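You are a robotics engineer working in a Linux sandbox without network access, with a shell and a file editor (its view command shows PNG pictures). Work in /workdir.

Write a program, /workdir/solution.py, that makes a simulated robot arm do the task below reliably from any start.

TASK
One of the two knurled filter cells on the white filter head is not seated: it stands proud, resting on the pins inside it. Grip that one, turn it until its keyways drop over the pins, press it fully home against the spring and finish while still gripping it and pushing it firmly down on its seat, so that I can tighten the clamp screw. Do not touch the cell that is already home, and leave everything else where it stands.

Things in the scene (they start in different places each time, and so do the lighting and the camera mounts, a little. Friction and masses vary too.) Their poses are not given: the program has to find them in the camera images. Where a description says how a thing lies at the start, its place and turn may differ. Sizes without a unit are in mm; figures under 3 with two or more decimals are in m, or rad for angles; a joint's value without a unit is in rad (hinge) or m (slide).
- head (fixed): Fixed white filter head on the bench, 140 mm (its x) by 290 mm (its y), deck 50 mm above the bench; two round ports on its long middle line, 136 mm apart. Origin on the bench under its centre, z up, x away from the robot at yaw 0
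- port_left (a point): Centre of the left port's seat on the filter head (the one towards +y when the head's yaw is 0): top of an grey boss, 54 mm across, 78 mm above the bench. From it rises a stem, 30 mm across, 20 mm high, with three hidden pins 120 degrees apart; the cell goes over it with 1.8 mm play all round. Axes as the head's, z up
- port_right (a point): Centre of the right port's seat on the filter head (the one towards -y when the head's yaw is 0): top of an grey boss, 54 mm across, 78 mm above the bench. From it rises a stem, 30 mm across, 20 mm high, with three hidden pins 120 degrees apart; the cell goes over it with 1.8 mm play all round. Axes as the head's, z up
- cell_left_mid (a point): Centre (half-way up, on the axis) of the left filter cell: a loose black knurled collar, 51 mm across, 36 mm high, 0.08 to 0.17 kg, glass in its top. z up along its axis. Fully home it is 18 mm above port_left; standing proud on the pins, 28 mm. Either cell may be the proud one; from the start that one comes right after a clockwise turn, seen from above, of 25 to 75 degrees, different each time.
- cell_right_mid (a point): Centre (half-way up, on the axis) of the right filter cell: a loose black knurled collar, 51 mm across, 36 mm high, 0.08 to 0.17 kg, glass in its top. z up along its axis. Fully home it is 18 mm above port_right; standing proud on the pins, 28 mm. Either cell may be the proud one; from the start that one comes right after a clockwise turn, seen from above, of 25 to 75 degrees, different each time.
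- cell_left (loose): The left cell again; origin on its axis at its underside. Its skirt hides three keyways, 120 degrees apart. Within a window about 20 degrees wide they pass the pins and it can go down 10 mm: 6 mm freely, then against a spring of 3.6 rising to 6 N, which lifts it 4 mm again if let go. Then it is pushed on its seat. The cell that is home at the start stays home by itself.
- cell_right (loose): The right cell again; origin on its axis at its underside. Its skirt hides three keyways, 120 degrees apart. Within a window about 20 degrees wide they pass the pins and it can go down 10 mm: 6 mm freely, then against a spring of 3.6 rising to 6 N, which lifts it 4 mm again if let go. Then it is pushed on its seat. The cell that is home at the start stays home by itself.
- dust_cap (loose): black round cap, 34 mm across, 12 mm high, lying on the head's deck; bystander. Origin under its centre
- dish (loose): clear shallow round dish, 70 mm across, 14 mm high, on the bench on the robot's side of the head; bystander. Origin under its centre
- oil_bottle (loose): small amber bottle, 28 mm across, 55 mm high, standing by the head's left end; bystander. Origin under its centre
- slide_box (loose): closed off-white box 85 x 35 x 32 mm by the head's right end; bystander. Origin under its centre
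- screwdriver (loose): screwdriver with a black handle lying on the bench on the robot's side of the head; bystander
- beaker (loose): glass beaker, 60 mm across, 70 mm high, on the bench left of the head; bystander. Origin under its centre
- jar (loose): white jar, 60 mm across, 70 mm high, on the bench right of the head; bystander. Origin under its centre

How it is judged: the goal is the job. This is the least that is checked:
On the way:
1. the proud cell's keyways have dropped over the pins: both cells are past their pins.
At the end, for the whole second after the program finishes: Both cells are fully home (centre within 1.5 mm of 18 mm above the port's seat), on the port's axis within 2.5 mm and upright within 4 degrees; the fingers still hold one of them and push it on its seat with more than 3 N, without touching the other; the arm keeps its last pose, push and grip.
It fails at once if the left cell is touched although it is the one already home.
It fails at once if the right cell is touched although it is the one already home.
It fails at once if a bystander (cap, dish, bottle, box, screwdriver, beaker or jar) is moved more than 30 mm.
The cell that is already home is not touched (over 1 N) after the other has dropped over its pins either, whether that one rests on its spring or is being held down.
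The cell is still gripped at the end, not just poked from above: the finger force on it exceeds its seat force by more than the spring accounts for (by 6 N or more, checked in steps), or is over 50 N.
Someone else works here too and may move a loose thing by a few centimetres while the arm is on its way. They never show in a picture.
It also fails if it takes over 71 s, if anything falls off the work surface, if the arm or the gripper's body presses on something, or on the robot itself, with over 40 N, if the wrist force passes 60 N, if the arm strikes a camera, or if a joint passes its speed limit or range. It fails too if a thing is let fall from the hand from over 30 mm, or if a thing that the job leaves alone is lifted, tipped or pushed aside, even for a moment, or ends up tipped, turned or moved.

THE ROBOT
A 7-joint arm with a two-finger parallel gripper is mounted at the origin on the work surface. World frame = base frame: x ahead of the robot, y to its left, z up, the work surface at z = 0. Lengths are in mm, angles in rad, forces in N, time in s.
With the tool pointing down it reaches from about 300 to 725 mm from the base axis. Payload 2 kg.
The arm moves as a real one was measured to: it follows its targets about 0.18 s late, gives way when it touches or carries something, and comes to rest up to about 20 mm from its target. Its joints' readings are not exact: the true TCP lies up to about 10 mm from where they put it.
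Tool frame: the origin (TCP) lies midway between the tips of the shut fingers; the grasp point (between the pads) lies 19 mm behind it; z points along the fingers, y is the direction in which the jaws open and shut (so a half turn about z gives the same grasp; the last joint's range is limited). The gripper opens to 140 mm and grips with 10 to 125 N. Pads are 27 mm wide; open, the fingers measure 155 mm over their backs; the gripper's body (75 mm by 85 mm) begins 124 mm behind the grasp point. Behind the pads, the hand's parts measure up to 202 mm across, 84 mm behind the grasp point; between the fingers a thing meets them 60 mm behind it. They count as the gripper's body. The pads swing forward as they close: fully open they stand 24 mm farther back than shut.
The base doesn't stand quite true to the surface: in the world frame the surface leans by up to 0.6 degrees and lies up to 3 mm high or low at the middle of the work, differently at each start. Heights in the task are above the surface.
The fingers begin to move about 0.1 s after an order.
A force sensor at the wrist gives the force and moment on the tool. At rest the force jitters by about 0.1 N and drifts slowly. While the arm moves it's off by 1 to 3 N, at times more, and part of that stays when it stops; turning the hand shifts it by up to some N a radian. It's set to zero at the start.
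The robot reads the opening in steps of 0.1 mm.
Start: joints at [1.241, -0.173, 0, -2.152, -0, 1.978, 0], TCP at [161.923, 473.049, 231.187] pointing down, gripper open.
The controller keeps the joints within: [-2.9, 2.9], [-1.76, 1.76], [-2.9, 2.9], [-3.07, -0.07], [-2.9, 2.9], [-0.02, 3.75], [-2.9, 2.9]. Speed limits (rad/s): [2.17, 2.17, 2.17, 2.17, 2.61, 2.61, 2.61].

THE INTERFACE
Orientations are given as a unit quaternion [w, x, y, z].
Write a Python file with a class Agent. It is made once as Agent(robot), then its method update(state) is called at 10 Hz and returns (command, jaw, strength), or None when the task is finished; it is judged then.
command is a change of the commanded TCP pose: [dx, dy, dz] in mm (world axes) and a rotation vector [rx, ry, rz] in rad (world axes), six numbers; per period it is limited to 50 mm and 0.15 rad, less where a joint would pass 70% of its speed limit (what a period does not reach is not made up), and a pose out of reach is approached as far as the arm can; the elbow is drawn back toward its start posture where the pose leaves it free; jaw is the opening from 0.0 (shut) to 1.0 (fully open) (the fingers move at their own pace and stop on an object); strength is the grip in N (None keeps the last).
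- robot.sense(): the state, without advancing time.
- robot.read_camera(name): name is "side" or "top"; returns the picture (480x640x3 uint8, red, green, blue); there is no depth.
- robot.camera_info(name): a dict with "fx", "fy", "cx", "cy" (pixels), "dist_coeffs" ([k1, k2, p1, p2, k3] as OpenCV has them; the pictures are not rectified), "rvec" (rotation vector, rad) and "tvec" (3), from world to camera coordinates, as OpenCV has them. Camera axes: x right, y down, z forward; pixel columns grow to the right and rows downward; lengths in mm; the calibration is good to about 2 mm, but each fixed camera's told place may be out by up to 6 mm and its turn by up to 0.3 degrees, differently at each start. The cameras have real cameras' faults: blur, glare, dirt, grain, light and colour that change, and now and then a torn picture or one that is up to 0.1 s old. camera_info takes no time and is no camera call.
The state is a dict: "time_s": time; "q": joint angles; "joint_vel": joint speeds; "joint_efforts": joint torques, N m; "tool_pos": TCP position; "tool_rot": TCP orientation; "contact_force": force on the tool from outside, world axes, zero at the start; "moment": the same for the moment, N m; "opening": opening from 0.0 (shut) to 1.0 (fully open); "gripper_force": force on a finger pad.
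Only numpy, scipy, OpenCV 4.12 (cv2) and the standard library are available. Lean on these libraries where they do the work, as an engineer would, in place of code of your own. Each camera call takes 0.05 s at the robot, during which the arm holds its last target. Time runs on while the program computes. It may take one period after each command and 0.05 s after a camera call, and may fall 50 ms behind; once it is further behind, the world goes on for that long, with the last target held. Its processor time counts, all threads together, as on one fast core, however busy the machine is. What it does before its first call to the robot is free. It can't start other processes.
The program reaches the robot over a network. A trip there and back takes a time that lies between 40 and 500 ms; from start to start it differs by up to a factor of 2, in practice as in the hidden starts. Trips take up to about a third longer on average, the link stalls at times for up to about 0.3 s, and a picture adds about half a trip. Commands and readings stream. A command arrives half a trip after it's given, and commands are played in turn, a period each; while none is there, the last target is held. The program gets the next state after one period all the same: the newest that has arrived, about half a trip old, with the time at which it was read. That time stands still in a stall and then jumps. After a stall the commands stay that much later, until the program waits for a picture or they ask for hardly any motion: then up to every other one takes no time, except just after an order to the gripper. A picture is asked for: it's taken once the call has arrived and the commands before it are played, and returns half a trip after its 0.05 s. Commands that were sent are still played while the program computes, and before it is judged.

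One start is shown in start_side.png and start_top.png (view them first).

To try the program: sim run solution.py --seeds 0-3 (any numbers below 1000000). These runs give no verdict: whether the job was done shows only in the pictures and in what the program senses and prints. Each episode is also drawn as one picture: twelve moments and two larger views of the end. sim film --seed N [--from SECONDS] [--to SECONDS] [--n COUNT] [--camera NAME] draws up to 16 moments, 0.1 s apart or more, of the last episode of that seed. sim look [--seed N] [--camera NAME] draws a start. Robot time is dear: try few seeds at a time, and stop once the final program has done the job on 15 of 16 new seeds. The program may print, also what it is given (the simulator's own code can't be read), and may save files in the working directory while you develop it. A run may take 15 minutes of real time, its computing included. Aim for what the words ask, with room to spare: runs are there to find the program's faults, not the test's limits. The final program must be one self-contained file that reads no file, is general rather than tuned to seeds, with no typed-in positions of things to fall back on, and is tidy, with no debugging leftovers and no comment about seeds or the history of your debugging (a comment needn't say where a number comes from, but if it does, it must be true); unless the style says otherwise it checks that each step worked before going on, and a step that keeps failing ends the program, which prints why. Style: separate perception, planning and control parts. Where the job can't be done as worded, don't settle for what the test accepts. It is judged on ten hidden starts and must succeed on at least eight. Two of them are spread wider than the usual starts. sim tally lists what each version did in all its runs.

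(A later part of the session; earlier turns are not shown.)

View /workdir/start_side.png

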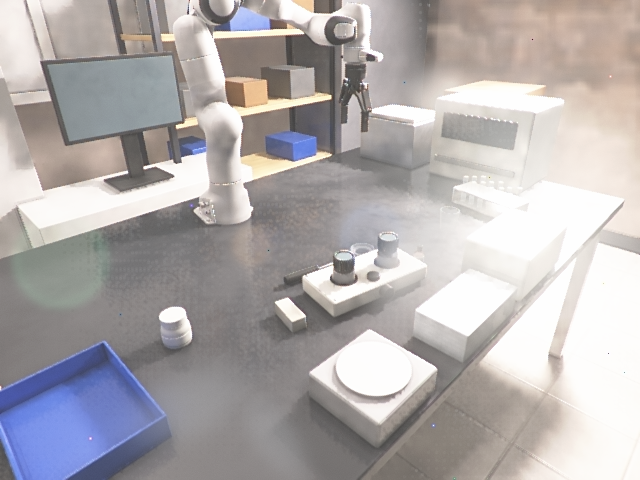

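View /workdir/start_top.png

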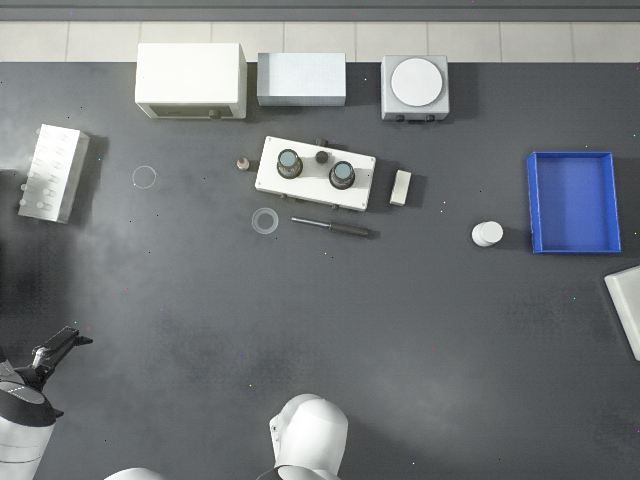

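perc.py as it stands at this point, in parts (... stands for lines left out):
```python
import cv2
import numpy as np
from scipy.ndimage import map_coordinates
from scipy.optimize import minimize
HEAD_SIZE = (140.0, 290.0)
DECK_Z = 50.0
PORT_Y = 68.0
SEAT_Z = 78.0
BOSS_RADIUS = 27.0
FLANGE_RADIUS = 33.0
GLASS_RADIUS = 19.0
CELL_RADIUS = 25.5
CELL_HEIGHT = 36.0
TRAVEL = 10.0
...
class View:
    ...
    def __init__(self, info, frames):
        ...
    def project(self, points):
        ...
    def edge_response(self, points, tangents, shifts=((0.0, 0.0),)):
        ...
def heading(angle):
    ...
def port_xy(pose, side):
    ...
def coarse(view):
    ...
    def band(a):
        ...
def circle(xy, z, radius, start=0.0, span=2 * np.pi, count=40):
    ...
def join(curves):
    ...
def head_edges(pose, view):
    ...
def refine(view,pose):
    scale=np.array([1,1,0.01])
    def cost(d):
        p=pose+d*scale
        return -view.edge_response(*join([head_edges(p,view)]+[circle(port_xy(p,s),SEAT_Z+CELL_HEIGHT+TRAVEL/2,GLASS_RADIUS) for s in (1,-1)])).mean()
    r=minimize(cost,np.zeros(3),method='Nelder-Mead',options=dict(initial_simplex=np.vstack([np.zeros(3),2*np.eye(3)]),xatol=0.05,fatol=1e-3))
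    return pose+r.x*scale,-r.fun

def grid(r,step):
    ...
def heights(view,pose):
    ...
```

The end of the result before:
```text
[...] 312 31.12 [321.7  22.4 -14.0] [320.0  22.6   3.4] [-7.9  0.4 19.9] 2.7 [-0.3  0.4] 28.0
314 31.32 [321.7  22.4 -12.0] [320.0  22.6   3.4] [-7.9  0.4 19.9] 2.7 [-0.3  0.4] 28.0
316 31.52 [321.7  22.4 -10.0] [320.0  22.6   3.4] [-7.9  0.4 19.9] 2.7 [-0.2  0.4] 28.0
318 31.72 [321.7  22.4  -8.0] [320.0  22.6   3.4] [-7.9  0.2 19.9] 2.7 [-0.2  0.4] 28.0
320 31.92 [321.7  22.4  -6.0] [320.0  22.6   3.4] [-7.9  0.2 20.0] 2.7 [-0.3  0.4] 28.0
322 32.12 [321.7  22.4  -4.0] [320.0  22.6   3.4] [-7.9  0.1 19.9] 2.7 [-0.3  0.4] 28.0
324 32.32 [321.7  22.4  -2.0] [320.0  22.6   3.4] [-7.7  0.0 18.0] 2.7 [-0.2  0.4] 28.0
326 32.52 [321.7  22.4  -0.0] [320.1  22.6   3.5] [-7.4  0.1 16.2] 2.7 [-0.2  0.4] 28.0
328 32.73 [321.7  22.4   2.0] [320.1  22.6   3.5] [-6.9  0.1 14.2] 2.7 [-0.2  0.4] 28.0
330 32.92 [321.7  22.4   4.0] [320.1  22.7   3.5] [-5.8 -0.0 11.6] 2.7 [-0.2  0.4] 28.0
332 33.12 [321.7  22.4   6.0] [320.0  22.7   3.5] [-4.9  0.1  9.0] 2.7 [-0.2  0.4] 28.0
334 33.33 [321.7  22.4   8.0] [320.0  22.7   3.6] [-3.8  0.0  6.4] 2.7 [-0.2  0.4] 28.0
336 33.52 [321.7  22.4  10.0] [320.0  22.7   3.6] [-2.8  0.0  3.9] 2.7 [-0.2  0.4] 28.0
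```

```bash
cd /workdir; cat > solution.py <<'E'
"""Seat the proud filter cell: find it, grip it, turn it over its pins, press it home.

Three parts: perception (pictures to head pose and proud cell), planning (where and how
the hand goes) and control (arm skills and the job's sequence). Units: mm, rad, N, s.
"""
from collections import deque
from dataclasses import dataclass

import cv2
import numpy as np
from scipy.ndimage import map_coordinates
from scipy.optimize import minimize
from scipy.spatial.transform import Rotation

# Sizes given with the task.
HEAD_SIZE = (140.0, 290.0)
DECK_Z = 50.0
PORT_OFFSET = 68.0
SEAT_Z = 78.0
CELL_DIAMETER = 51.0
CELL_HEIGHT = 36.0
TRAVEL = 10.0           # from resting on the pins to home
PLAY = 1.8
MAX_OPENING = 140.0
PERIOD = 0.1

# Sizes estimated from pictures.
FOOT_HEIGHT = 10.0      # the head's white body begins this far above the bench
FLANGE_RADIUS = 33.0    # dark ring on the deck round each boss
GLASS_RADIUS = 18.5
HOME_GLASS_Z = 110.5

LEFT, RIGHT = 1, -1


class StepFailed(Exception):
    """A step did not have the effect it should have."""


def direction(angle):
    """Level unit vector(s) at the given angle(s) from the x axis."""
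    return np.stack([np.cos(angle), np.sin(angle), np.zeros_like(angle)], axis=-1)


# ---------------------------------------------------------------- perception

@dataclass
class Scene:
    port: np.ndarray    # x, y of the port with the proud cell
    side: int           # LEFT or RIGHT


class View:
    """One camera's calibration and the edge field of the median of its pictures."""

    def __init__(self, info, pictures):
        self.matrix = np.array([[info["fx"], 0, info["cx"]], [0, info["fy"], info["cy"]], [0, 0, 1]])
        self.dist, self.rvec, self.tvec = (
            np.asarray(info[key], float) for key in ("dist_coeffs", "rvec", "tvec"))
        self.place = -cv2.Rodrigues(self.rvec)[0].T @ self.tvec
        grey = np.median([p.mean(axis=2, dtype=np.float32) for p in pictures], axis=0)
        self.grey = cv2.GaussianBlur(grey, (0, 0), 0.8)
        du, dv = (cv2.Sobel(self.grey, cv2.CV_32F, *order, scale=0.125) for order in ((1, 0), (0, 1)))
        size = np.hypot(du, dv)
        contrast = 0.5 * size + cv2.GaussianBlur(size, (0, 0), 4) + 0.5
        self.du, self.dv = du / contrast, dv / contrast

    def project(self, points):
        points = np.ascontiguousarray(points, float).reshape(-1, 3)
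        return cv2.projectPoints(points, self.rvec, self.tvec, self.matrix, self.dist)[0][:, 0]

    def edge_score(self, curves, shifts=((0.0, 0.0),)):
        """For each pixel shift, how well the curves lie on edges that are bright to their left.

        A curve is a pair of world points and tangents. A good fit scores about 1.
        """
        points, tangents = (np.vstack(part) for part in zip(*curves))
        pixels = self.project(points)
        along = self.project(points + tangents) - pixels
        along /= np.linalg.norm(along, axis=1, keepdims=True)
        u, v = np.moveaxis(pixels + np.asarray(shifts)[:, None], -1, 0)
        du, dv = (map_coordinates(field, [v, u], order=1) for field in (self.du, self.dv))
        return (du * along[:, 1] - dv * along[:, 0]).mean(axis=1)


def port_xy(head, side):
    """Place of a port, for a head pose (x, y, yaw)."""
    return head[:2] + side * PORT_OFFSET * direction(head[2] + np.pi / 2)[:2]


def arc(xy, z, radius, start=0.0, span=2 * np.pi, count=40):
    """A level arc as a curve: anticlockwise for a positive span."""
    angle = start + span * (np.arange(count) + 0.5) / count
    return np.array([*xy, z]) + radius * direction(angle), np.sign(span) * direction(angle + np.pi / 2)


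def glass_curve(head, side, lift):
    return arc(port_xy(head, side), HOME_GLASS_Z + lift, GLASS_RADIUS)


def head_curves(head, view):
    """The head's outline and the near halves of its flanges, as this camera sees them."""
    curves = []
    for k in range(4):
        out, along = direction(head[2] + np.pi / 2 * np.array([k, k + 1]))
        middle = np.array([*head[:2], 0.0]) + out * HEAD_SIZE[k % 2] / 2
        middle[2] = FOOT_HEIGHT if (view.place - middle) @ out > 0 else DECK_Z
        half = HEAD_SIZE[1 - k % 2] / 2 - 8
        points = middle + np.arange(-half, half, 5.0)[:, None] * along
        curves.append((points, np.broadcast_to(along, points.shape)))
    for side in (LEFT, RIGHT):
        xy = port_xy(head, side)
        dx, dy = view.place[:2] - xy
        curves.append(arc(xy, DECK_Z, FLANGE_RADIUS, np.arctan2(dy, dx) + 1.7, -3.4, 60))
    return curves


def search_head(top):
    """Rough head pose, by matching the deck's shape in a plan view of the work area."""
    def high_pass(image):
        return image - cv2.GaussianBlur(image, (0, 0), 4)

    step, half = 4.0, 44
    xs, ys = np.arange(100, 950, step), np.arange(-550, 550, step)
    x, y = np.meshgrid(xs, ys)
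    pixels = top.project(np.stack([x, y, np.full_like(x, DECK_Z)], axis=-1))
    plan = high_pass(cv2.remap(top.grey, pixels.reshape(*x.shape, 2).astype(np.float32), None,
                               cv2.INTER_LINEAR, borderMode=cv2.BORDER_REPLICATE))
    plan /= np.sqrt(cv2.GaussianBlur(plan ** 2, (0, 0), 8)) + 2

    u, v = np.meshgrid(*[np.arange(-half, half + 1) * step] * 2)
    matches = []
    for yaw in np.radians(np.arange(-90, 90, 4)):
        a, b = abs(u * np.cos(yaw) + v * np.sin(yaw)), abs(v * np.cos(yaw) - u * np.sin(yaw))
        white = ((a < HEAD_SIZE[0] / 2) & (b < HEAD_SIZE[1] / 2)
                 & (np.hypot(a, b - PORT_OFFSET) > FLANGE_RADIUS))
        template = high_pass(cv2.GaussianBlur(white.astype(np.float32), (0, 0), 0.7))
        _, score, _, (i, j) = cv2.minMaxLoc(cv2.matchTemplate(plan, template, cv2.TM_CCOEFF_NORMED))
        matches.append((score, xs[i + half], ys[j + half], yaw))
    return np.array(max(matches)[1:])


def locate_head(top):
    """Head pose (x, y, yaw), fitted to the edges in the top view."""
    def misfit(head):
        glasses = [glass_curve(head, side, TRAVEL / 2) for side in (LEFT, RIGHT)]
        return -top.edge_score(head_curves(head, top) + glasses)[0]

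    rough = search_head(top)
    simplex = rough + np.vstack([np.zeros(3), np.diag([2.0, 2.0, 0.02])])
    fit = minimize(misfit, rough, method="Nelder-Mead",
                   options={"initial_simplex": simplex, "xatol": 0.02, "fatol": 1e-3})
    if -fit.fun < 0.5:
        raise StepFailed("the filter head is not to be made out in the top view")
    return fit.x


def measure_lifts(side_view, head):
    """How far each cell stands above home, measured against the head in the same picture."""
    offsets = np.arange(-10, 10.1, 0.5)
    shifts = np.stack(np.meshgrid(offsets, offsets), axis=-1).reshape(-1, 2)
    scores = side_view.edge_score(head_curves(head, side_view), shifts)
    if scores.max() < 0.25:
        raise StepFailed("the filter head is not to be made out in the side view")
    sway = shifts[scores.argmax()] + np.outer(np.arange(-1.5, 1.6, 0.5), [1, 0])

    candidates = np.arange(-6, TRAVEL + 6.1, 0.5)
    lifts = {}
    for side in (LEFT, RIGHT):
        scores = [side_view.edge_score([glass_curve(head, side, lift)], sway).max() for lift in candidates]
        if max(scores) < 0.25:
            raise StepFailed("a cell's glass is not to be made out in the side view")
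        lifts[side] = candidates[np.argmax(scores)]
    return lifts


def perceive(top, side_view):
    head = locate_head(top)
    lifts = measure_lifts(side_view, head)
    difference = lifts[LEFT] - lifts[RIGHT]
    if abs(abs(difference) - TRAVEL) > 0.55 * TRAVEL:
        raise StepFailed(f"cannot tell which cell is proud: they differ by {difference:.1f} mm")
    side = LEFT if difference > 0 else RIGHT
    return Scene(port_xy(head, side), side)


# ------------------------------------------------------------------ planning

@dataclass
class Plan:
    hover: np.ndarray       # TCP clear above the cell
    grip: np.ndarray        # TCP with the pads on the cell's collar
    centring_yaw: float     # hand's yaw for the first grip, which only centres it
    turning_yaw: float      # hand's yaw for the second grip, square to the first


def make_plan(scene):
    """Come straight down on the cell and leave the last joint room for the clockwise turn."""
    bearing = np.arctan2(scene.port[1], scene.port[0])
    underside = SEAT_Z + TRAVEL
    return Plan(hover=np.array([*scene.port, underside + CELL_HEIGHT + 45]),
                grip=np.array([*scene.port, underside + 12]),
                centring_yaw=bearing,
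                turning_yaw=bearing + np.pi / 2)


# ------------------------------------------------------------------- control

class Arm:
    """Motion skills. Each is a generator that yields one robot command per period."""

    def __init__(self):
        self.state = None
        self.fresh = False              # whether the state is newer than the one before
        self.opening_order = MAX_OPENING
        self.strength = 10.0
        self.force_zero = np.zeros(3)
        self.raw_forces = deque(maxlen=4)

    def observe(self, state):
        self.fresh = self.state is None or state["time_s"] > self.state["time_s"]
        self.state = state
        self.raw_forces.append(np.asarray(state["contact_force"]))

    @property
    def time(self):
        return self.state["time_s"]

    @property
    def position(self):
        return np.array(self.state["tool_pos"], float)

    @property
    def axes(self):
        return Rotation.from_quat(self.state["tool_rot"], scalar_first=True).as_matrix()

    @property
    def yaw(self):
        return np.arctan2(self.axes[1, 0], self.axes[0, 0])

    @property
    def opening(self):
        return self.state["opening"] * MAX_OPENING

    @property
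    def force(self):
        return self.raw_forces[-1] - self.force_zero

    def command(self, velocity=(0.0, 0.0, 0.0), yaw_rate=0.0):
        return np.array([*velocity, 0.0, 0.0, yaw_rate]) * PERIOD, self.opening_order / MAX_OPENING, self.strength

    def wait(self, seconds):
        for _ in range(round(seconds / PERIOD)):
            yield self.command()

    def come_to_rest(self):
        yield from self.wait(0.5)
        still = 0
        for _ in range(15):
            if self.fresh:
                still = still + 1 if np.abs(self.state["joint_vel"]).max() < 0.01 else 0
            if still >= 2:
                return
            yield self.command()

    def tare(self):
        self.force_zero = np.mean(self.raw_forces, axis=0)

    def glide(self, goal, yaw, speed, force_limit=12.0):
        """Move smoothly by the distance to the goal; give up on meeting anything."""
        shift, turn = goal - self.position, yaw - self.yaw
        seconds = max(np.linalg.norm(shift) / speed, abs(turn) / 0.8, 0.4)
        phase = np.linspace(0, np.pi, int(np.ceil(seconds / PERIOD)) + 1)
        for rate in np.diff(-np.cos(phase) / 2) / PERIOD:
            if np.linalg.norm(self.force) > force_limit:
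                raise StepFailed("the hand met something on its way")
            yield self.command(shift * rate, turn * rate)
        yield from self.come_to_rest()

    def settle(self, goal, tolerance, seconds=3.0):
        """Work off the error that joint friction leaves."""
        for _ in range(round(seconds / PERIOD)):
            error = goal - self.position
            if np.abs(error).max() < tolerance:
                break
            yield self.command(np.clip(2.0 * error, -6, 6) * self.fresh)

    def yielding_velocity(self):
        """Level velocity that relieves the sideways force on the held cell."""
        force = self.force * [1, 1, 0]
        size = np.linalg.norm(force)
        return force / max(size, 1e-6) * np.clip(1.2 * (size - 0.7), 0, 8) * self.fresh

    def pressing_velocity(self, push):
        """Velocity that brings the downward push to the given force, with none sideways."""
        down = np.clip(0.7 * (push - self.force[2]), -6, 7) * self.fresh
        return self.yielding_velocity() - [0, 0, down]


class Agent:
    def __init__(self, robot):
        self.robot = robot
        self.arm = Arm()
        self.job = self.run()

    def update(self, state):
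        self.arm.observe(state)
        try:
            return next(self.job, None)
        except StepFailed as failure:
            print(f"Stopped: {failure}")
            return None

    def look(self):
        pictures = {"top": [], "side": []}
        for _ in range(3):
            for name, taken in pictures.items():
                taken += [self.robot.read_camera(name) for _ in range(3)]
            try:
                return perceive(*(View(self.robot.camera_info(name), taken) for name, taken in pictures.items()))
            except StepFailed as failure:
                reason = failure
        raise reason

    def close(self):
        arm = self.arm
        arm.tare()
        arm.strength = 10.0
        for _ in range(45):
            arm.opening_order = max(arm.opening_order - 2.0, 35.0)
            yield arm.command(arm.yielding_velocity())

    def run(self):
        arm = self.arm
        scene = self.look()
        plan = make_plan(scene)
        print(scene)
        yield from arm.wait(0.2)
        arm.opening_order = 100.0
        yield from arm.glide(plan.hover, plan.centring_yaw, 200)
        yield from arm.glide(plan.grip, plan.centring_yaw, 50)
        yield from arm.settle(plan.grip, 2.0)
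        yield from arm.come_to_rest()
        yield from self.close()
        centre = arm.position
        arm.opening_order = 100.0
        yield from arm.wait(0.5)
        yield from arm.glide(centre, plan.turning_yaw, 50)
        yield from arm.settle(centre, 1.5)
        yield from arm.come_to_rest()
        yield from self.close()
        arm.strength = 60.0
        yield from arm.wait(0.5)
        for _ in range(35):
            yield arm.command(arm.pressing_velocity(10))
        z0 = arm.position[2]
        for _ in range(90):
            if arm.position[2] < z0 - 2.5:
                break
            yield arm.command(arm.pressing_velocity(10), -0.2)
        for _ in range(60):
            yield arm.command(arm.pressing_velocity(20))
E
cat > mkdev.py <<'E'
import sys
src=open('solution.py').read()
extra=sys.argv[1] if len(sys.argv)>1 else ''
open('dev.py','w').write(src+'''
import pickle,time as _t
_A=Agent
class Agent(_A):
    def __init__(s,r):
        super().__init__(r); s.log=[]; s.name='/workdir/logs/%d.pkl'%(_t.time_ns()//1000000%10**8)
    def update(s,st):
        c=super().update(st)
        g=s.job; names=[]
        while g is not None and g.gi_frame is not None: names.append(g.gi_code.co_name); g=g.gi_yieldfrom
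        s.log.append((st,c,'/'.join(names[1:]),s.arm.force))
        if c is None or len(s.log)%50==0: pickle.dump(s.log,open(s.name,'wb'))
        if c is None: print(s.name)
        return c
'''+extra)
E
cat > show.py <<'E'
import pickle,numpy as np,sys
from scipy.spatial.transform import Rotation as Ro
np.set_printoptions(suppress=True,precision=1,linewidth=200,floatmode='fixed')
L=pickle.load(open(sys.argv[1],'rb'));c=L[0][0]['tool_pos'].copy()
t0=float(sys.argv[2]);k=int(sys.argv[3]);t1=float(sys.argv[4]) if len(sys.argv)>4 else 99
for i,(s,u,n,F) in enumerate(L):
    if u is None: break
    R=Ro.from_quat(s['tool_rot'],scalar_first=True).as_matrix()
    if i%k==0 and t0<s['time_s']<t1: print('%.1f'%s['time_s'],n[-22:],c-s['tool_pos'],s['tool_pos'],'F',F,'Mz%.2f'%s['moment'][2],'%.1f'%np.degrees(np.arctan2(R[1,0],R[0,0])),np.degrees(R[:2,2]),'o%.0f %.1f g%.0f'%(u[1]*140,s['opening']*140,s['gripper_force']))
    c=c+u[0][:3]
E
mkdir -p logs; python3 mkdev.py; sim run dev.py --seeds 1; python3 show.py logs/$(ls -t logs|head -1) 5 2
```

```text
seed 1: ran (42.55 s, 0.18 s of it while the program computed)
  peaks (forces smoothed over 0.04 s; joint_speed as a share of its limit): {'wrist_N': 19.46, 'joint_speed': 0.45}
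  printed:
    Scene(port=array([596.02645656, 124.2279702 ]), side=1)
    /workdir/logs/21199656.pkl
seed 1 drawn, picture: /workdir/pics/film_14_1.png
1 run
5.1 lide/come_to_rest/wait [7.6 1.4 3.2] [588.4 122.8 165.8] F [-0.2 -0.2 -0.1] Mz0.01 11.8 [ 0.8 -0.7] o100 100.0 g0
5.3 lide/come_to_rest/wait [2.3 3.5 4.3] [593.7 120.8 164.7] F [-0.1 -0.0 -0.0] Mz0.00 11.5 [ 0.8 -0.7] o100 100.0 g0
5.5 glide/come_to_rest [2.1 1.0 3.9] [594.0 123.2 165.1] F [-0.5  0.0  0.1] Mz-0.01 11.6 [ 0.8 -0.5] o100 100.0 g0
5.7 glide/come_to_rest [ 2.0 -0.2  4.1] [594.0 124.5 164.9] F [-0.4  0.1  0.0] Mz0.01 11.7 [ 0.7 -0.2] o100 100.0 g0
5.9 glide/come_to_rest [ 2.0 -0.9  4.4] [594.0 125.2 164.6] F [-0.5 -0.2  0.0] Mz-0.00 11.7 [ 0.7 -0.0] o100 100.0 g0
6.1 glide/come_to_rest [ 2.0 -1.9  4.6] [594.0 126.1 164.4] F [-0.3 -0.2  0.2] Mz-0.01 11.7 [0.6 0.2] o100 100.0 g0
6.3 glide/come_to_rest [ 2.0 -2.7  4.7] [594.0 126.9 164.2] F [-0.5 -0.0 -0.0] Mz0.01 11.7 [0.6 0.3] o100 100.0 g0
6.5 glide/come_to_rest [ 2.1 -3.4  4.9] [593.9 127.7 164.1] F [-0.4 -0.0 -0.0] Mz-0.01 11.7 [0.5 0.5] o100 100.0 g0
6.7 glide/come_to_rest [ 2.1 -4.1  5.0] [593.9 128.4 164.0] F [-0.4 -0.1  0.0] Mz-0.01 11.8 [0.5 0.6] o100 100.0 g0
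6.9 glide [ 2.2 -4.8  5.1] [593.8 129.0 163.9] F [-0.3  0.1  0.0] Mz0.01 11.8 [0.5 0.8] o100 100.0 g0
7.1 glide [ 2.3 -5.5  1.5] [593.8 129.4 163.8] F [-0.3 -0.0  0.2] Mz-0.01 11.8 [0.4 0.9] o100 100.0 g0
7.3 glide [ 2.7 -6.2 -8.5] [593.8 129.4 163.6] F [-0.3 -0.2 -0.0] Mz-0.01 11.9 [0.4 0.9] o100 100.0 g0
7.5 glide [  3.6  -6.8 -21.1] [593.4 128.9 162.0] F [-0.4  0.0  0.8] Mz-0.01 11.9 [0.2 0.9] o100 100.0 g0
7.7 glide [  5.7  -6.6 -27.7] [591.8 127.5 153.4] F [-0.3 -0.5  0.3] Mz0.01 11.8 [-0.5  0.7] o100 100.0 g0
7.9 glide [  4.3  -6.2 -24.9] [593.6 126.2 138.1] F [-0.2  0.2 -0.1] Mz-0.01 11.7 [-0.6  0.6] o100 100.0 g0
8.1 glide [  3.8  -5.5 -16.0] [594.4 125.0 122.0] F [-0.6  0.2  0.1] Mz0.00 11.6 [-0.7  0.5] o100 100.0 g0
8.3 lide/come_to_rest/wait [ 3.6 -4.7 -6.0] [594.6 124.2 111.1] F [-0.6  0.0 -0.2] Mz-0.01 11.5 [-0.7  0.5] o100 100.0 g0
8.5 lide/come_to_rest/wait [ 3.5 -4.3 -0.1] [594.7 123.7 105.2] F [-0.3  0.1 -0.4] Mz-0.00 11.5 [-0.8  0.4] o100 100.0 g0
8.7 glide/come_to_rest [ 3.4 -4.3  0.4] [594.8 123.7 104.7] F [-0.4  0.1  0.2] Mz-0.00 11.6 [-0.8  0.5] o100 100.0 g0
8.9 glide/come_to_rest [ 3.4 -4.3  0.4] [594.8 123.7 104.7] F [-0.5  0.1  0.2] Mz-0.00 11.6 [-0.8  0.5] o100 100.0 g0
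9.1 glide/come_to_rest [ 3.4 -4.3  0.5] [594.8 123.7 104.6] F [-0.5  0.0  0.1] Mz-0.01 11.7 [-0.8  0.5] o100 100.0 g0
9.3 glide/come_to_rest [ 3.4 -4.3  0.6] [594.8 123.7 104.5] F [-0.4  0.1  0.2] Mz-0.01 11.8 [-0.8  0.5] o100 100.0 g0
9.5 glide/come_to_rest [ 3.4 -4.3  0.6] [594.8 123.7 104.5] F [-0.4  0.0  0.2] Mz0.01 11.8 [-0.8  0.5] o100 100.0 g0
9.7 glide/come_to_rest [ 3.4 -4.3  0.7] [594.8 123.7 104.4] F [-0.3  0.1  0.2] Mz-0.01 11.8 [-0.8  0.5] o100 100.0 g0
9.9 glide/come_to_rest [ 3.4 -4.3  0.7] [594.8 123.7 104.4] F [-0.4  0.1  0.2] Mz0.00 11.9 [-0.8  0.5] o100 100.0 g0
10.1 glide/come_to_rest [ 3.4 -4.3  0.7] [594.8 123.7 104.4] F [-0.4  0.0  0.2] Mz-0.00 11.9 [-0.8  0.5] o100 100.0 g0
10.3 settle [ 3.6 -4.1  0.2] [594.8 123.7 104.3] F [-0.3  0.0  0.1] Mz-0.01 12.0 [-0.8  0.5] o100 100.0 g0
10.5 settle [ 4.1 -3.9 -1.0] [594.8 123.7 104.3] F [-0.4  0.0  0.2] Mz-0.00 12.0 [-0.8  0.5] o100 100.0 g0
10.7 settle [ 4.4 -3.8 -2.2] [595.0 123.8 104.3] F [-0.4  0.0  0.2] Mz-0.00 12.0 [-0.8  0.6] o100 100.0 g0
10.9 settle [ 4.6 -3.9 -3.2] [595.2 124.0 104.1] F [-0.3  0.1  0.2] Mz0.00 12.1 [-0.7  0.6] o100 100.0 g0
11.1 settle [ 4.6 -3.9 -3.2] [595.5 124.1 102.9] F [-0.4  0.1  0.3] Mz0.00 12.1 [-0.7  0.6] o100 100.0 g0
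11.3 come_to_rest/wait [ 4.6 -4.0 -2.7] [595.7 124.2 101.4] F [-0.4  0.1  0.0] Mz-0.01 12.1 [-0.8  0.6] o100 100.0 g0
11.5 come_to_rest/wait [ 4.3 -4.0 -1.5] [596.0 124.3 100.2] F [-0.3 -0.2  0.1] Mz-0.02 12.2 [-0.8  0.6] o100 100.0 g0
11.7 come_to_rest/wait [ 4.2 -4.0 -0.7] [596.1 124.3  99.4] F [-0.3 -0.2  0.0] Mz-0.00 12.2 [-0.8  0.6] o100 100.0 g0
11.9 close [ 4.1 -4.0 -0.6] [596.2 124.3  99.3] F [-0.0  0.0  0.1] Mz0.00 12.2 [-0.8  0.6] o98 100.0 g0
12.1 close [ 4.2 -4.0 -0.6] [596.1 124.3  99.3] F [-0.0 -0.0 -0.1] Mz-0.01 12.2 [-0.8  0.6] o94 100.0 g0
12.3 close [ 4.1 -4.0 -0.6] [596.2 124.3  99.3] F [-0.0 -0.0 -0.1] Mz-0.00 12.2 [-0.8  0.6] o90 96.4 g0
12.5 close [ 4.1 -4.0 -0.6] [596.2 124.3  99.3] F [-0.1 -0.0  0.0] Mz0.01 12.2 [-0.8  0.6] o86 92.4 g0
12.7 close [ 4.1 -4.0 -0.6] [596.2 124.3  99.3] F [0.0 0.0 0.1] Mz0.00 12.3 [-0.8  0.6] o82 88.3 g0
12.9 close [ 4.1 -4.0 -0.6] [596.2 124.2  99.3] F [0.0 0.0 0.0] Mz-0.01 12.3 [-0.8  0.6] o78 84.2 g0
13.1 close [ 4.1 -4.0 -0.6] [596.2 124.2  99.3] F [-0.0 -0.2  0.4] Mz0.01 12.3 [-0.8  0.6] o74 80.2 g0
13.3 close [ 3.9 -3.5 -0.5] [596.4 123.7  99.3] F [ 0.1 -0.7  1.4] Mz-0.03 12.3 [-0.7  0.5] o70 76.4 g1
13.5 close [ 3.4 -1.6 -0.3] [596.9 121.7  99.0] F [-0.6 -1.6  1.9] Mz-0.01 12.3 [-0.7  0.3] o66 72.3 g1
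13.7 close [ 2.8 -0.2 -0.1] [597.4 120.1  98.9] F [-0.3 -2.8  3.0] Mz-0.03 12.4 [-0.7  0.2] o62 68.5 g2
13.9 close [ 2.3  1.1 -0.2] [597.9 118.2  98.9] F [ 0.1 -3.2  3.0] Mz-0.03 12.4 [-0.6  0.0] o58 64.4 g2
14.1 close [ 1.7  2.3 -0.3] [598.4 116.4  99.0] F [ 0.1 -3.7  3.2] Mz-0.05 12.4 [-0.5 -0.1] o54 60.4 g2
14.3 close [ 1.2  3.7 -0.5] [599.0 114.3  99.2] F [ 0.2 -3.4  2.8] Mz-0.00 12.4 [-0.5 -0.3] o50 56.2 g2
14.5 close [ 0.7  4.6 -0.6] [599.5 112.7  99.3] F [-0.0 -4.3  3.0] Mz-0.03 12.4 [-0.4 -0.4] o46 52.4 g3
14.7 close [ 0.4  4.7 -0.8] [599.8 111.9  99.5] F [-0.2 -2.2  2.4] Mz0.02 12.4 [-0.4 -0.4] o42 50.7 g10
14.9 close [ 0.4  4.4 -0.8] [599.8 111.8  99.5] F [-0.3 -2.0  2.4] Mz0.01 12.4 [-0.4 -0.4] o38 50.7 g10
15.1 close [ 0.3  4.1 -0.8] [599.8 111.8  99.5] F [-0.3 -1.7  2.4] Mz0.01 12.4 [-0.4 -0.4] o35 50.7 g10
15.3 close [ 0.3  3.9 -0.8] [599.8 111.8  99.5] F [-0.5 -1.6  2.4] Mz0.01 12.4 [-0.4 -0.4] o35 50.7 g10
15.5 close [ 0.2  3.7 -0.8] [599.8 111.8  99.5] F [-0.4 -1.6  2.5] Mz0.01 12.4 [-0.4 -0.4] o35 50.7 g10
15.7 close [ 0.1  3.5 -0.8] [599.8 111.8  99.5] F [-0.5 -1.5  2.5] Mz0.01 12.4 [-0.4 -0.4] o35 50.7 g10
15.9 close [ 0.1  3.3 -0.8] [599.8 111.8  99.5] F [-0.5 -1.5  2.6] Mz-0.00 12.4 [-0.4 -0.4] o35 50.7 g10
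16.1 close [ 0.0  3.1 -0.8] [599.8 111.8  99.5] F [-0.5 -1.5  2.7] Mz0.01 12.4 [-0.4 -0.4] o35 50.7 g10
16.3 close [-0.1  2.9 -0.8] [599.8 111.8  99.5] F [-0.6 -1.4  2.8] Mz0.01 12.4 [-0.4 -0.4] o35 50.7 g10
16.5 wait [-0.1  2.9 -0.8] [599.8 111.8  99.5] F [-0.6 -1.3  2.8] Mz-0.00 12.4 [-0.4 -0.4] o100 50.7 g10
16.7 wait [-0.0  2.8 -0.7] [599.7 111.8  99.4] F [ 0.1  0.2 -0.1] Mz-0.01 12.4 [-0.4 -0.4] o100 54.7 g0
16.9 glide [1.4 0.2 0.1] [598.3 114.4  98.6] F [-0.0  0.2 -0.0] Mz-0.01 12.6 [-0.5 -0.3] o100 99.7 g0
17.1 glide [ 1.6 -0.4  0.1] [598.2 114.9  98.6] F [-0.1 -0.0 -0.0] Mz-0.00 12.6 [-0.5 -0.3] o100 100.0 g0
17.3 glide [ 1.7 -0.8  0.2] [598.1 115.2  98.6] F [ 0.0 -0.1 -0.0] Mz-0.00 12.7 [-0.5 -0.3] o100 100.0 g0
17.5 glide [ 2.2 -2.9  0.3] [597.8 117.0  98.6] F [ 0.2  0.0 -0.1] Mz-0.02 14.6 [-0.5 -0.2] o100 100.0 g0
17.7 glide [ 2.6 -4.1  0.5] [597.6 117.8  98.5] F [-0.3  0.1  0.1] Mz-0.01 21.7 [-0.6 -0.0] o100 100.0 g0
17.9 glide [ 2.9 -4.7  0.6] [597.6 118.0  98.6] F [0.5 0.0 0.2] Mz0.01 31.5 [-0.6  0.3] o100 100.0 g0
18.1 glide [ 3.1 -5.1  0.6] [597.6 118.0  98.7] F [ 0.6  0.2 -0.1] Mz0.01 44.6 [-0.7  0.4] o100 100.0 g0
18.3 glide [ 3.1 -5.2  0.6] [597.7 117.7  98.8] F [0.6 0.4 0.1] Mz0.01 57.7 [-0.6  0.5] o100 100.0 g0
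18.5 glide [ 3.1 -5.1  0.5] [597.9 117.3  99.1] F [0.2 0.1 0.4] Mz-0.00 71.1 [-0.6  0.5] o100 100.0 g0
18.7 glide [ 3.1 -5.0  0.3] [598.1 117.0  99.3] F [ 0.6 -0.3 -0.1] Mz0.01 83.0 [-0.6  0.5] o100 100.0 g0
18.9 lide/come_to_rest/wait [ 3.0 -4.9  0.2] [598.2 116.8  99.4] F [0.3 0.1 0.4] Mz0.00 92.1 [-0.6  0.5] o100 100.0 g0
19.1 lide/come_to_rest/wait [ 3.0 -4.9  0.2] [598.2 116.8  99.4] F [ 0.3 -0.1 -0.3] Mz0.00 97.5 [-0.6  0.5] o100 100.0 g0
19.3 lide/come_to_rest/wait [ 3.0 -4.8  0.2] [598.2 116.8  99.4] F [ 0.5  0.2 -0.2] Mz-0.00 99.3 [-0.6  0.5] o100 100.0 g0
19.5 glide/come_to_rest [ 3.0 -4.9  0.2] [598.2 116.8  99.4] F [ 0.6  0.3 -0.1] Mz-0.01 99.6 [-0.6  0.5] o100 100.0 g0
19.7 settle [ 3.0 -4.8  0.2] [598.2 116.8  99.4] F [ 0.4  0.2 -0.1] Mz0.01 99.7 [-0.6  0.5] o100 100.0 g0
19.9 settle [ 3.6 -5.7  0.2] [598.2 116.4  99.4] F [ 0.6  0.2 -0.2] Mz0.01 99.7 [-0.6  0.5] o100 100.0 g0
20.1 settle [ 4.0 -5.8  0.3] [598.4 115.4  99.3] F [ 0.2  0.2 -0.1] Mz0.00 99.7 [-0.6  0.4] o100 100.0 g0
20.3 settle [ 4.3 -5.4  0.5] [598.7 113.8  99.2] F [ 0.4  0.5 -0.1] Mz-0.00 99.8 [-0.6  0.3] o100 100.0 g0
20.5 come_to_rest/wait [ 4.2 -3.9  0.7] [599.0 111.9  99.1] F [ 0.5  0.3 -0.3] Mz-0.01 99.8 [-0.6  0.2] o100 100.0 g0
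20.7 come_to_rest/wait [ 3.9 -2.3  0.8] [599.3 110.3  99.0] F [0.4 0.1 0.2] Mz0.00 99.8 [-0.5  0.1] o100 100.0 g0
20.9 come_to_rest [ 3.8 -1.7  0.8] [599.3 109.7  99.0] F [ 0.3  0.1 -0.1] Mz-0.01 99.9 [-0.5 -0.0] o100 100.0 g0
21.1 come_to_rest [ 3.8 -1.6  0.9] [599.3 109.6  98.9] F [0.3 0.2 0.0] Mz-0.01 99.9 [-0.5 -0.1] o100 100.0 g0
21.3 come_to_rest [ 3.8 -1.3  0.9] [599.4 109.3  98.9] F [ 0.5  0.3 -0.1] Mz-0.00 99.9 [-0.5 -0.1] o100 100.0 g0
21.5 come_to_rest [ 3.8 -1.0  1.0] [599.4 109.0  98.8] F [0.5 0.4 0.1] Mz-0.00 99.9 [-0.5 -0.2] o100 100.0 g0
21.7 come_to_rest [ 3.7 -0.8  1.0] [599.5 108.8  98.8] F [0.5 0.3 0.2] Mz-0.01 100.0 [-0.5 -0.3] o100 100.0 g0
21.9 come_to_rest [ 3.7 -0.6  1.0] [599.5 108.6  98.8] F [0.5 0.3 0.0] Mz-0.01 100.0 [-0.5 -0.3] o100 100.0 g0
22.1 come_to_rest [ 3.7 -0.4  1.1] [599.5 108.3  98.8] F [ 0.4  0.4 -0.0] Mz0.00 100.0 [-0.5 -0.4] o100 100.0 g0
22.3 come_to_rest [ 3.6 -0.2  1.1] [599.5 108.2  98.7] F [0.5 0.3 0.0] Mz-0.00 100.0 [-0.5 -0.4] o100 100.0 g0
22.5 close [3.6 0.0 1.1] [599.6 108.0  98.7] F [0.1 0.1 0.0] Mz-0.01 100.0 [-0.5 -0.4] o96 100.0 g0
22.7 close [3.6 0.2 1.1] [599.6 107.8  98.7] F [-0.0 -0.0  0.1] Mz0.01 100.0 [-0.5 -0.5] o92 98.3 g0
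22.9 close [3.6 0.4 1.1] [599.6 107.6  98.7] F [0.0 0.1 0.1] Mz-0.01 100.0 [-0.5 -0.5] o88 94.3 g0
23.1 close [3.5 0.5 1.1] [599.6 107.5  98.7] F [-0.0  0.2  0.0] Mz0.00 100.0 [-0.5 -0.5] o84 90.2 g0
23.3 close [3.5 0.6 1.1] [599.7 107.4  98.7] F [-0.1  0.1  0.0] Mz0.00 100.1 [-0.5 -0.6] o80 86.3 g0
23.5 close [3.5 0.7 1.1] [599.7 107.3  98.7] F [-0.0  0.1  0.0] Mz-0.01 100.1 [-0.5 -0.6] o76 82.2 g0
23.7 close [3.5 0.8 1.2] [599.7 107.2  98.6] F [-0.1  0.1  0.1] Mz-0.02 100.1 [-0.5 -0.6] o72 78.4 g0
23.9 close [3.2 0.9 1.1] [600.0 107.1  98.7] F [0.3 0.5 0.8] Mz-0.00 100.1 [-0.4 -0.6] o68 74.2 g0
24.1 close [2.4 0.8 0.9] [600.8 107.2  98.9] F [0.9 0.4 1.1] Mz-0.02 100.1 [-0.3 -0.6] o64 70.4 g0
24.3 close [1.0 0.5 0.5] [602.4 107.5  99.3] F [2.9 0.6 1.0] Mz-0.02 100.1 [-0.0 -0.6] o60 66.4 g1
24.5 close [-0.4  0.2  0.0] [604.2 107.9  99.8] F [ 3.5  1.0 -0.1] Mz-0.02 100.1 [ 0.3 -0.5] o56 62.5 g1
24.7 close [-1.5 -0.0 -0.5] [606.1 108.4 100.3] F [ 3.8  1.2 -0.1] Mz-0.03 100.1 [ 0.6 -0.5] o52 58.4 g2
24.9 close [-2.7 -0.3 -1.1] [608.0 108.9 100.9] F [3.9 1.1 0.5] Mz-0.03 100.1 [ 0.9 -0.5] o48 54.3 g1
25.1 close [-3.1 -0.5 -1.7] [609.3 109.3 101.5] F [2.6 0.7 1.0] Mz0.00 100.1 [ 1.1 -0.4] o44 50.7 g10
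25.3 close [-2.7 -0.3 -1.7] [609.3 109.3 101.5] F [2.6 0.7 1.5] Mz-0.01 100.1 [ 1.1 -0.4] o40 50.7 g10
25.5 close [-2.2 -0.2 -1.7] [609.3 109.2 101.5] F [2.6 0.7 1.3] Mz-0.02 100.2 [ 1.1 -0.4] o36 50.7 g10
25.7 close [-1.8 -0.1 -1.7] [609.3 109.3 101.5] F [2.5 0.7 1.2] Mz-0.01 100.2 [ 1.1 -0.4] o35 50.7 g10
25.9 close [-1.4  0.0 -1.7] [609.3 109.3 101.5] F [2.5 0.7 1.1] Mz-0.01 100.1 [ 1.1 -0.5] o35 50.7 g10
26.1 close [-0.9  0.2 -1.7] [609.3 109.3 101.5] F [2.4 0.7 1.1] Mz-0.01 100.1 [ 1.1 -0.5] o35 50.7 g10
26.3 close [-0.5  0.3 -1.7] [609.4 109.3 101.5] F [2.3 0.6 1.0] Mz-0.00 100.1 [ 1.1 -0.5] o35 50.7 g10
26.5 close [-0.2  0.4 -1.7] [609.4 109.3 101.5] F [1.9 0.6 1.2] Mz0.00 100.1 [ 1.1 -0.5] o35 50.7 g10
26.7 close [ 0.0  0.5 -1.7] [609.4 109.3 101.5] F [1.6 0.5 1.4] Mz-0.02 100.1 [ 1.1 -0.5] o35 50.7 g10
26.9 wait [ 0.2  0.5 -1.7] [609.5 109.3 101.5] F [1.3 0.4 1.6] Mz0.01 100.1 [ 1.1 -0.5] o35 50.7 g10
27.1 wait [-0.0  0.5 -2.2] [609.7 109.3 102.0] F [1.2 1.3 0.8] Mz-0.04 100.1 [ 1.1 -0.5] o35 47.9 g60
27.3 wait [ 0.1  0.5 -2.1] [609.6 109.3 101.9] F [0.5 0.0 2.7] Mz0.00 100.1 [ 1.0 -0.5] o35 47.9 g60
27.5  [ 0.1  0.5 -2.6] [609.6 109.3 101.9] F [0.4 0.1 2.8] Mz-0.01 100.1 [ 1.0 -0.5] o35 47.9 g60
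27.7  [ 0.1  0.5 -3.6] [609.6 109.3 101.9] F [ 0.5 -0.0  2.7] Mz-0.00 100.1 [ 1.0 -0.5] o35 47.9 g60
27.9  [ 0.1  0.5 -4.6] [609.6 109.3 101.9] F [0.5 0.1 2.9] Mz0.01 100.1 [ 1.0 -0.5] o35 47.9 g60
28.1  [ 0.0  0.5 -5.7] [609.6 109.3 101.9] F [0.4 0.0 3.1] Mz0.02 100.1 [ 1.0 -0.5] o35 47.9 g60
28.3  [ 0.0  0.5 -6.6] [609.6 109.3 101.9] F [ 0.3 -0.0  3.6] Mz-0.00 100.1 [ 1.0 -0.5] o35 47.9 g60
28.5  [ 0.1  0.5 -7.5] [609.6 109.3 101.9] F [ 0.3 -0.0  4.0] Mz0.01 100.1 [ 1.0 -0.5] o35 47.9 g60
28.7  [ 0.1  0.5 -8.2] [609.6 109.3 101.9] F [ 0.2 -0.0  4.5] Mz-0.02 100.1 [ 1.0 -0.5] o35 47.9 g60
28.9  [ 0.1  0.5 -9.0] [609.6 109.3 101.8] F [ 0.0 -0.1  4.9] Mz-0.00 100.1 [ 1.0 -0.5] o35 47.9 g60
29.1  [ 0.1  0.5 -9.7] [609.6 109.3 101.8] F [-0.0 -0.1  5.3] Mz0.01 100.1 [ 1.0 -0.5] o35 47.9 g60
29.3  [  0.1   0.5 -10.3] [609.6 109.3 101.8] F [-0.0 -0.0  5.6] Mz0.00 100.1 [ 1.0 -0.5] o35 47.9 g60
29.5  [  0.1   0.5 -10.9] [609.6 109.3 101.8] F [-0.1 -0.1  5.9] Mz0.02 100.1 [ 1.0 -0.5] o35 47.9 g60
29.7  [  0.1   0.5 -11.4] [609.6 109.3 101.8] F [-0.1 -0.1  6.1] Mz0.00 100.1 [ 1.0 -0.5] o35 47.9 g60
29.9  [  0.1   0.5 -11.9] [609.6 109.3 101.8] F [-0.1 -0.0  6.5] Mz0.00 100.1 [ 1.0 -0.5] o35 47.9 g60
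30.1  [  0.1   0.5 -12.4] [609.6 109.3 101.8] F [-0.1 -0.1  6.8] Mz0.01 100.1 [ 1.0 -0.5] o35 47.9 g60
30.3  [  0.1   0.5 -12.9] [609.6 109.3 101.8] F [-0.2 -0.2  6.9] Mz-0.01 100.1 [ 1.0 -0.5] o35 47.9 g60
30.5  [  0.1   0.5 -13.3] [609.5 109.3 101.7] F [-0.2 -0.1  7.2] Mz0.01 100.1 [ 1.0 -0.5] o35 47.9 g60
30.7  [  0.1   0.5 -13.6] [609.5 109.2 101.7] F [-0.2 -0.1  7.3] Mz-0.00 100.1 [ 1.0 -0.5] o35 47.9 g60
30.9  [  0.1   0.5 -14.0] [609.5 109.2 101.7] F [-0.2 -0.1  7.6] Mz0.00 100.1 [ 1.0 -0.5] o35 47.9 g60
31.1  [  0.1   0.5 -14.3] [609.5 109.3 101.7] F [-0.3 -0.1  7.7] Mz-0.00 100.1 [ 1.0 -0.5] o35 47.9 g60
31.3  [  0.1   0.6 -14.6] [609.5 109.2 101.7] F [-0.1 -0.2  8.0] Mz0.05 100.0 [ 1.0 -0.4] o35 47.9 g61
31.5  [  0.2   0.6 -14.8] [609.5 109.2 101.6] F [0.1 0.3 8.0] Mz0.04 99.2 [ 0.9 -0.1] o35 47.9 g61
31.7  [  0.2   0.6 -15.1] [609.5 109.2 101.6] F [-0.3  0.0  8.0] Mz0.04 97.3 [ 0.9 -0.1] o35 47.9 g61
31.9  [  0.2   0.5 -15.3] [609.5 109.3 101.6] F [-0.6 -0.1  8.5] Mz0.04 94.9 [ 0.9 -0.1] o35 47.9 g61
32.1  [  0.2   0.5 -15.6] [609.5 109.3 101.6] F [-0.6  0.0  8.2] Mz0.03 92.6 [ 0.9 -0.1] o35 47.9 g61
32.3  [  0.2   0.5 -15.8] [609.5 109.3 101.6] F [-0.7 -0.2  8.7] Mz0.02 90.4 [ 0.9 -0.1] o35 47.9 g61
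32.5  [  0.2   0.6 -16.0] [609.5 109.2 101.6] F [-0.9  0.0  8.7] Mz0.03 88.0 [ 0.9 -0.1] o35 47.9 g61
32.7  [  0.2   0.6 -16.2] [609.5 109.2 101.6] F [-0.7 -0.2  8.8] Mz0.03 85.8 [ 0.9 -0.1] o35 47.9 g61
32.9  [  0.1   0.7 -16.3] [609.5 109.1 101.6] F [-0.8 -0.0  9.2] Mz0.05 83.5 [ 0.9 -0.1] o35 47.9 g61
33.1  [  0.1   0.6 -16.4] [609.5 109.2 101.6] F [-1.0 -0.4  9.0] Mz0.04 81.3 [ 0.9 -0.1] o35 47.9 g61
33.3  [  0.1   0.5 -16.5] [609.5 109.2 101.6] F [-0.5 -0.4  9.2] Mz0.03 78.9 [ 0.9 -0.1] o35 47.9 g61
33.5  [  0.0   0.5 -16.7] [609.5 109.2 101.5] F [-0.9 -0.1  9.0] Mz0.04 76.6 [ 0.9 -0.1] o35 47.9 g61
33.7  [  0.0   0.5 -16.8] [609.4 109.3 101.5] F [-0.6  0.1  9.2] Mz0.03 74.4 [ 0.9 -0.0] o35 47.9 g61
33.9  [  0.0   0.4 -16.9] [609.4 109.3 101.5] F [-0.8 -0.2  9.2] Mz0.03 72.1 [ 0.9 -0.0] o35 47.9 g61
34.1  [  0.0   0.4 -17.0] [609.4 109.3 101.5] F [-0.5 -0.4  9.0] Mz0.03 69.8 [ 0.9 -0.0] o35 47.9 g61
34.3  [  0.0   0.4 -17.1] [609.4 109.3 101.5] F [-0.8 -0.3  9.1] Mz0.05 67.4 [ 0.9 -0.0] o35 47.9 g61
34.5  [  0.0   0.4 -17.1] [609.4 109.3 101.4] F [-0.4 -0.2  9.1] Mz0.04 65.2 [ 0.9 -0.0] o35 47.9 g61
34.7  [  0.1   0.3 -17.1] [609.3 109.4 101.2] F [-0.3 -0.2  8.9] Mz0.05 62.9 [ 0.9 -0.0] o35 47.9 g61
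34.9  [  0.3   0.2 -16.6] [609.1 109.5 100.5] F [ 1.1 -0.1  7.7] Mz0.02 60.7 [ 0.8 -0.1] o35 47.9 g61
35.1  [ 0.8  0.1 -8.6] [608.8 109.7  91.6] F [-1.5 -0.2  5.3] Mz0.01 58.1 [ 0.5 -0.1] o35 47.9 g60
35.3  [  0.5   0.0 -10.0] [609.0 109.7  91.7] F [-0.8 -0.1  4.9] Mz-0.00 56.0 [ 0.5 -0.1] o35 47.9 g60
35.5  [  0.5  -0.0 -11.4] [609.0 109.7  91.7] F [-0.8 -0.1  5.4] Mz0.01 55.4 [ 0.5 -0.1] o35 47.9 g60
35.7  [  0.5  -0.0 -12.8] [609.0 109.7  91.6] F [-1.0 -0.1  5.9] Mz0.01 55.3 [ 0.5 -0.1] o35 47.9 g60
35.9  [  0.4  -0.0 -14.2] [609.0 109.7  91.6] F [-1.1 -0.1  6.6] Mz0.03 55.3 [ 0.5 -0.1] o35 47.9 g60
36.1  [  0.3  -0.0 -15.5] [609.0 109.7  91.6] F [-1.2 -0.2  7.3] Mz0.02 55.3 [ 0.5 -0.1] o35 47.9 g60
36.3  [  0.2  -0.1 -16.9] [608.9 109.7  91.6] F [-1.4 -0.3  8.0] Mz0.03 55.3 [ 0.5 -0.1] o35 47.9 g61
36.5  [ -0.0  -0.1 -18.3] [608.9 109.7  91.5] F [-1.6 -0.3  8.6] Mz0.03 55.3 [ 0.5 -0.1] o35 47.9 g61
36.7  [ -0.2  -0.1 -19.7] [608.9 109.7  91.5] F [-1.7 -0.4  9.3] Mz0.04 55.2 [ 0.5 -0.1] o35 47.9 g61
36.9  [ -0.5  -0.2 -21.0] [608.9 109.7  91.5] F [-1.8 -0.5 10.0] Mz0.03 55.2 [ 0.5 -0.1] o35 47.9 g61
37.1  [ -0.7  -0.3 -22.4] [608.9 109.7  91.5] F [-2.0 -0.6 10.8] Mz0.04 55.2 [ 0.5 -0.1] o35 47.9 g61
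37.3  [ -1.0  -0.4 -23.6] [608.9 109.7  91.4] F [-2.3 -0.6 11.4] Mz0.06 55.2 [ 0.5 -0.1] o35 47.9 g61
37.5  [ -1.4  -0.5 -24.8] [608.9 109.7  91.4] F [-2.3 -0.6 12.0] Mz0.05 55.2 [ 0.5 -0.1] o35 47.9 g61
37.7  [ -1.8  -0.6 -25.9] [608.9 109.7  91.4] F [-2.2 -0.7 12.5] Mz0.06 55.2 [ 0.5 -0.1] o35 47.9 g61
37.9  [ -2.1  -0.7 -26.9] [608.9 109.7  91.4] F [-2.3 -0.9 13.2] Mz0.06 55.2 [ 0.5 -0.1] o35 47.9 g61
38.1  [ -2.5  -0.8 -27.8] [608.8 109.7  91.3] F [-2.6 -0.8 14.2] Mz0.05 55.2 [ 0.5 -0.1] o35 47.9 g61
38.3  [ -3.0  -1.0 -28.5] [608.8 109.7  91.3] F [-2.8 -0.9 15.2] Mz0.07 55.2 [ 0.5 -0.1] o35 47.9 g61
38.5  [ -3.5  -1.2 -29.1] [608.8 109.7  91.3] F [-3.1 -1.0 16.0] Mz0.06 55.2 [ 0.5 -0.1] o35 47.9 g61
38.7  [ -4.1  -1.4 -29.6] [608.8 109.7  91.3] F [-3.5 -1.0 16.9] Mz0.06 55.2 [ 0.5 -0.0] o35 47.9 g61
38.9  [ -4.8  -1.5 -30.0] [608.8 109.7  91.2] F [-3.6 -1.1 17.7] Mz0.07 55.2 [ 0.5 -0.0] o35 47.9 g61
39.1  [ -5.6  -1.8 -30.3] [608.8 109.7  91.2] F [-4.0 -1.1 18.5] Mz0.10 55.2 [ 0.5 -0.0] o35 47.9 g61
39.3  [ -6.4  -1.9 -30.4] [608.9 109.7  91.2] F [-4.2 -1.0 19.2] Mz0.07 55.1 [0.5 0.0] o35 47.9 g62
39.5  [ -7.2  -2.2 -30.5] [608.9 109.7  91.2] F [-3.8 -1.0 19.1] Mz0.07 55.1 [0.5 0.0] o35 47.9 g62
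39.7  [ -7.9  -2.4 -30.6] [608.8 109.8  91.2] F [-3.4 -0.9 19.2] Mz0.08 55.1 [0.6 0.0] o35 47.9 g62
39.9  [ -8.5  -2.6 -30.8] [608.8 109.8  91.2] F [-3.0 -0.8 19.2] Mz0.07 55.1 [0.6 0.1] o35 47.9 g61
40.1  [ -9.0  -2.7 -30.9] [608.8 109.8  91.2] F [-2.7 -0.8 19.2] Mz0.10 55.1 [0.7 0.1] o35 47.9 g61
40.3  [ -9.5  -2.9 -31.0] [608.8 109.8  91.2] F [-2.5 -0.9 19.2] Mz0.08 55.1 [0.7 0.1] o35 47.9 g61
40.5  [ -9.9  -3.0 -31.1] [608.8 109.8  91.2] F [-2.4 -0.7 19.3] Mz0.08 55.1 [0.8 0.1] o35 47.9 g61
40.7  [-10.3  -3.2 -31.2] [608.8 109.8  91.2] F [-2.2 -0.7 19.3] Mz0.07 55.1 [0.8 0.2] o35 47.9 g61
40.9  [-10.7  -3.3 -31.3] [608.8 109.8  91.2] F [-2.0 -0.5 19.3] Mz0.07 55.1 [0.9 0.2] o35 47.9 g61
```

View /workdir/pics/film_14_1.png

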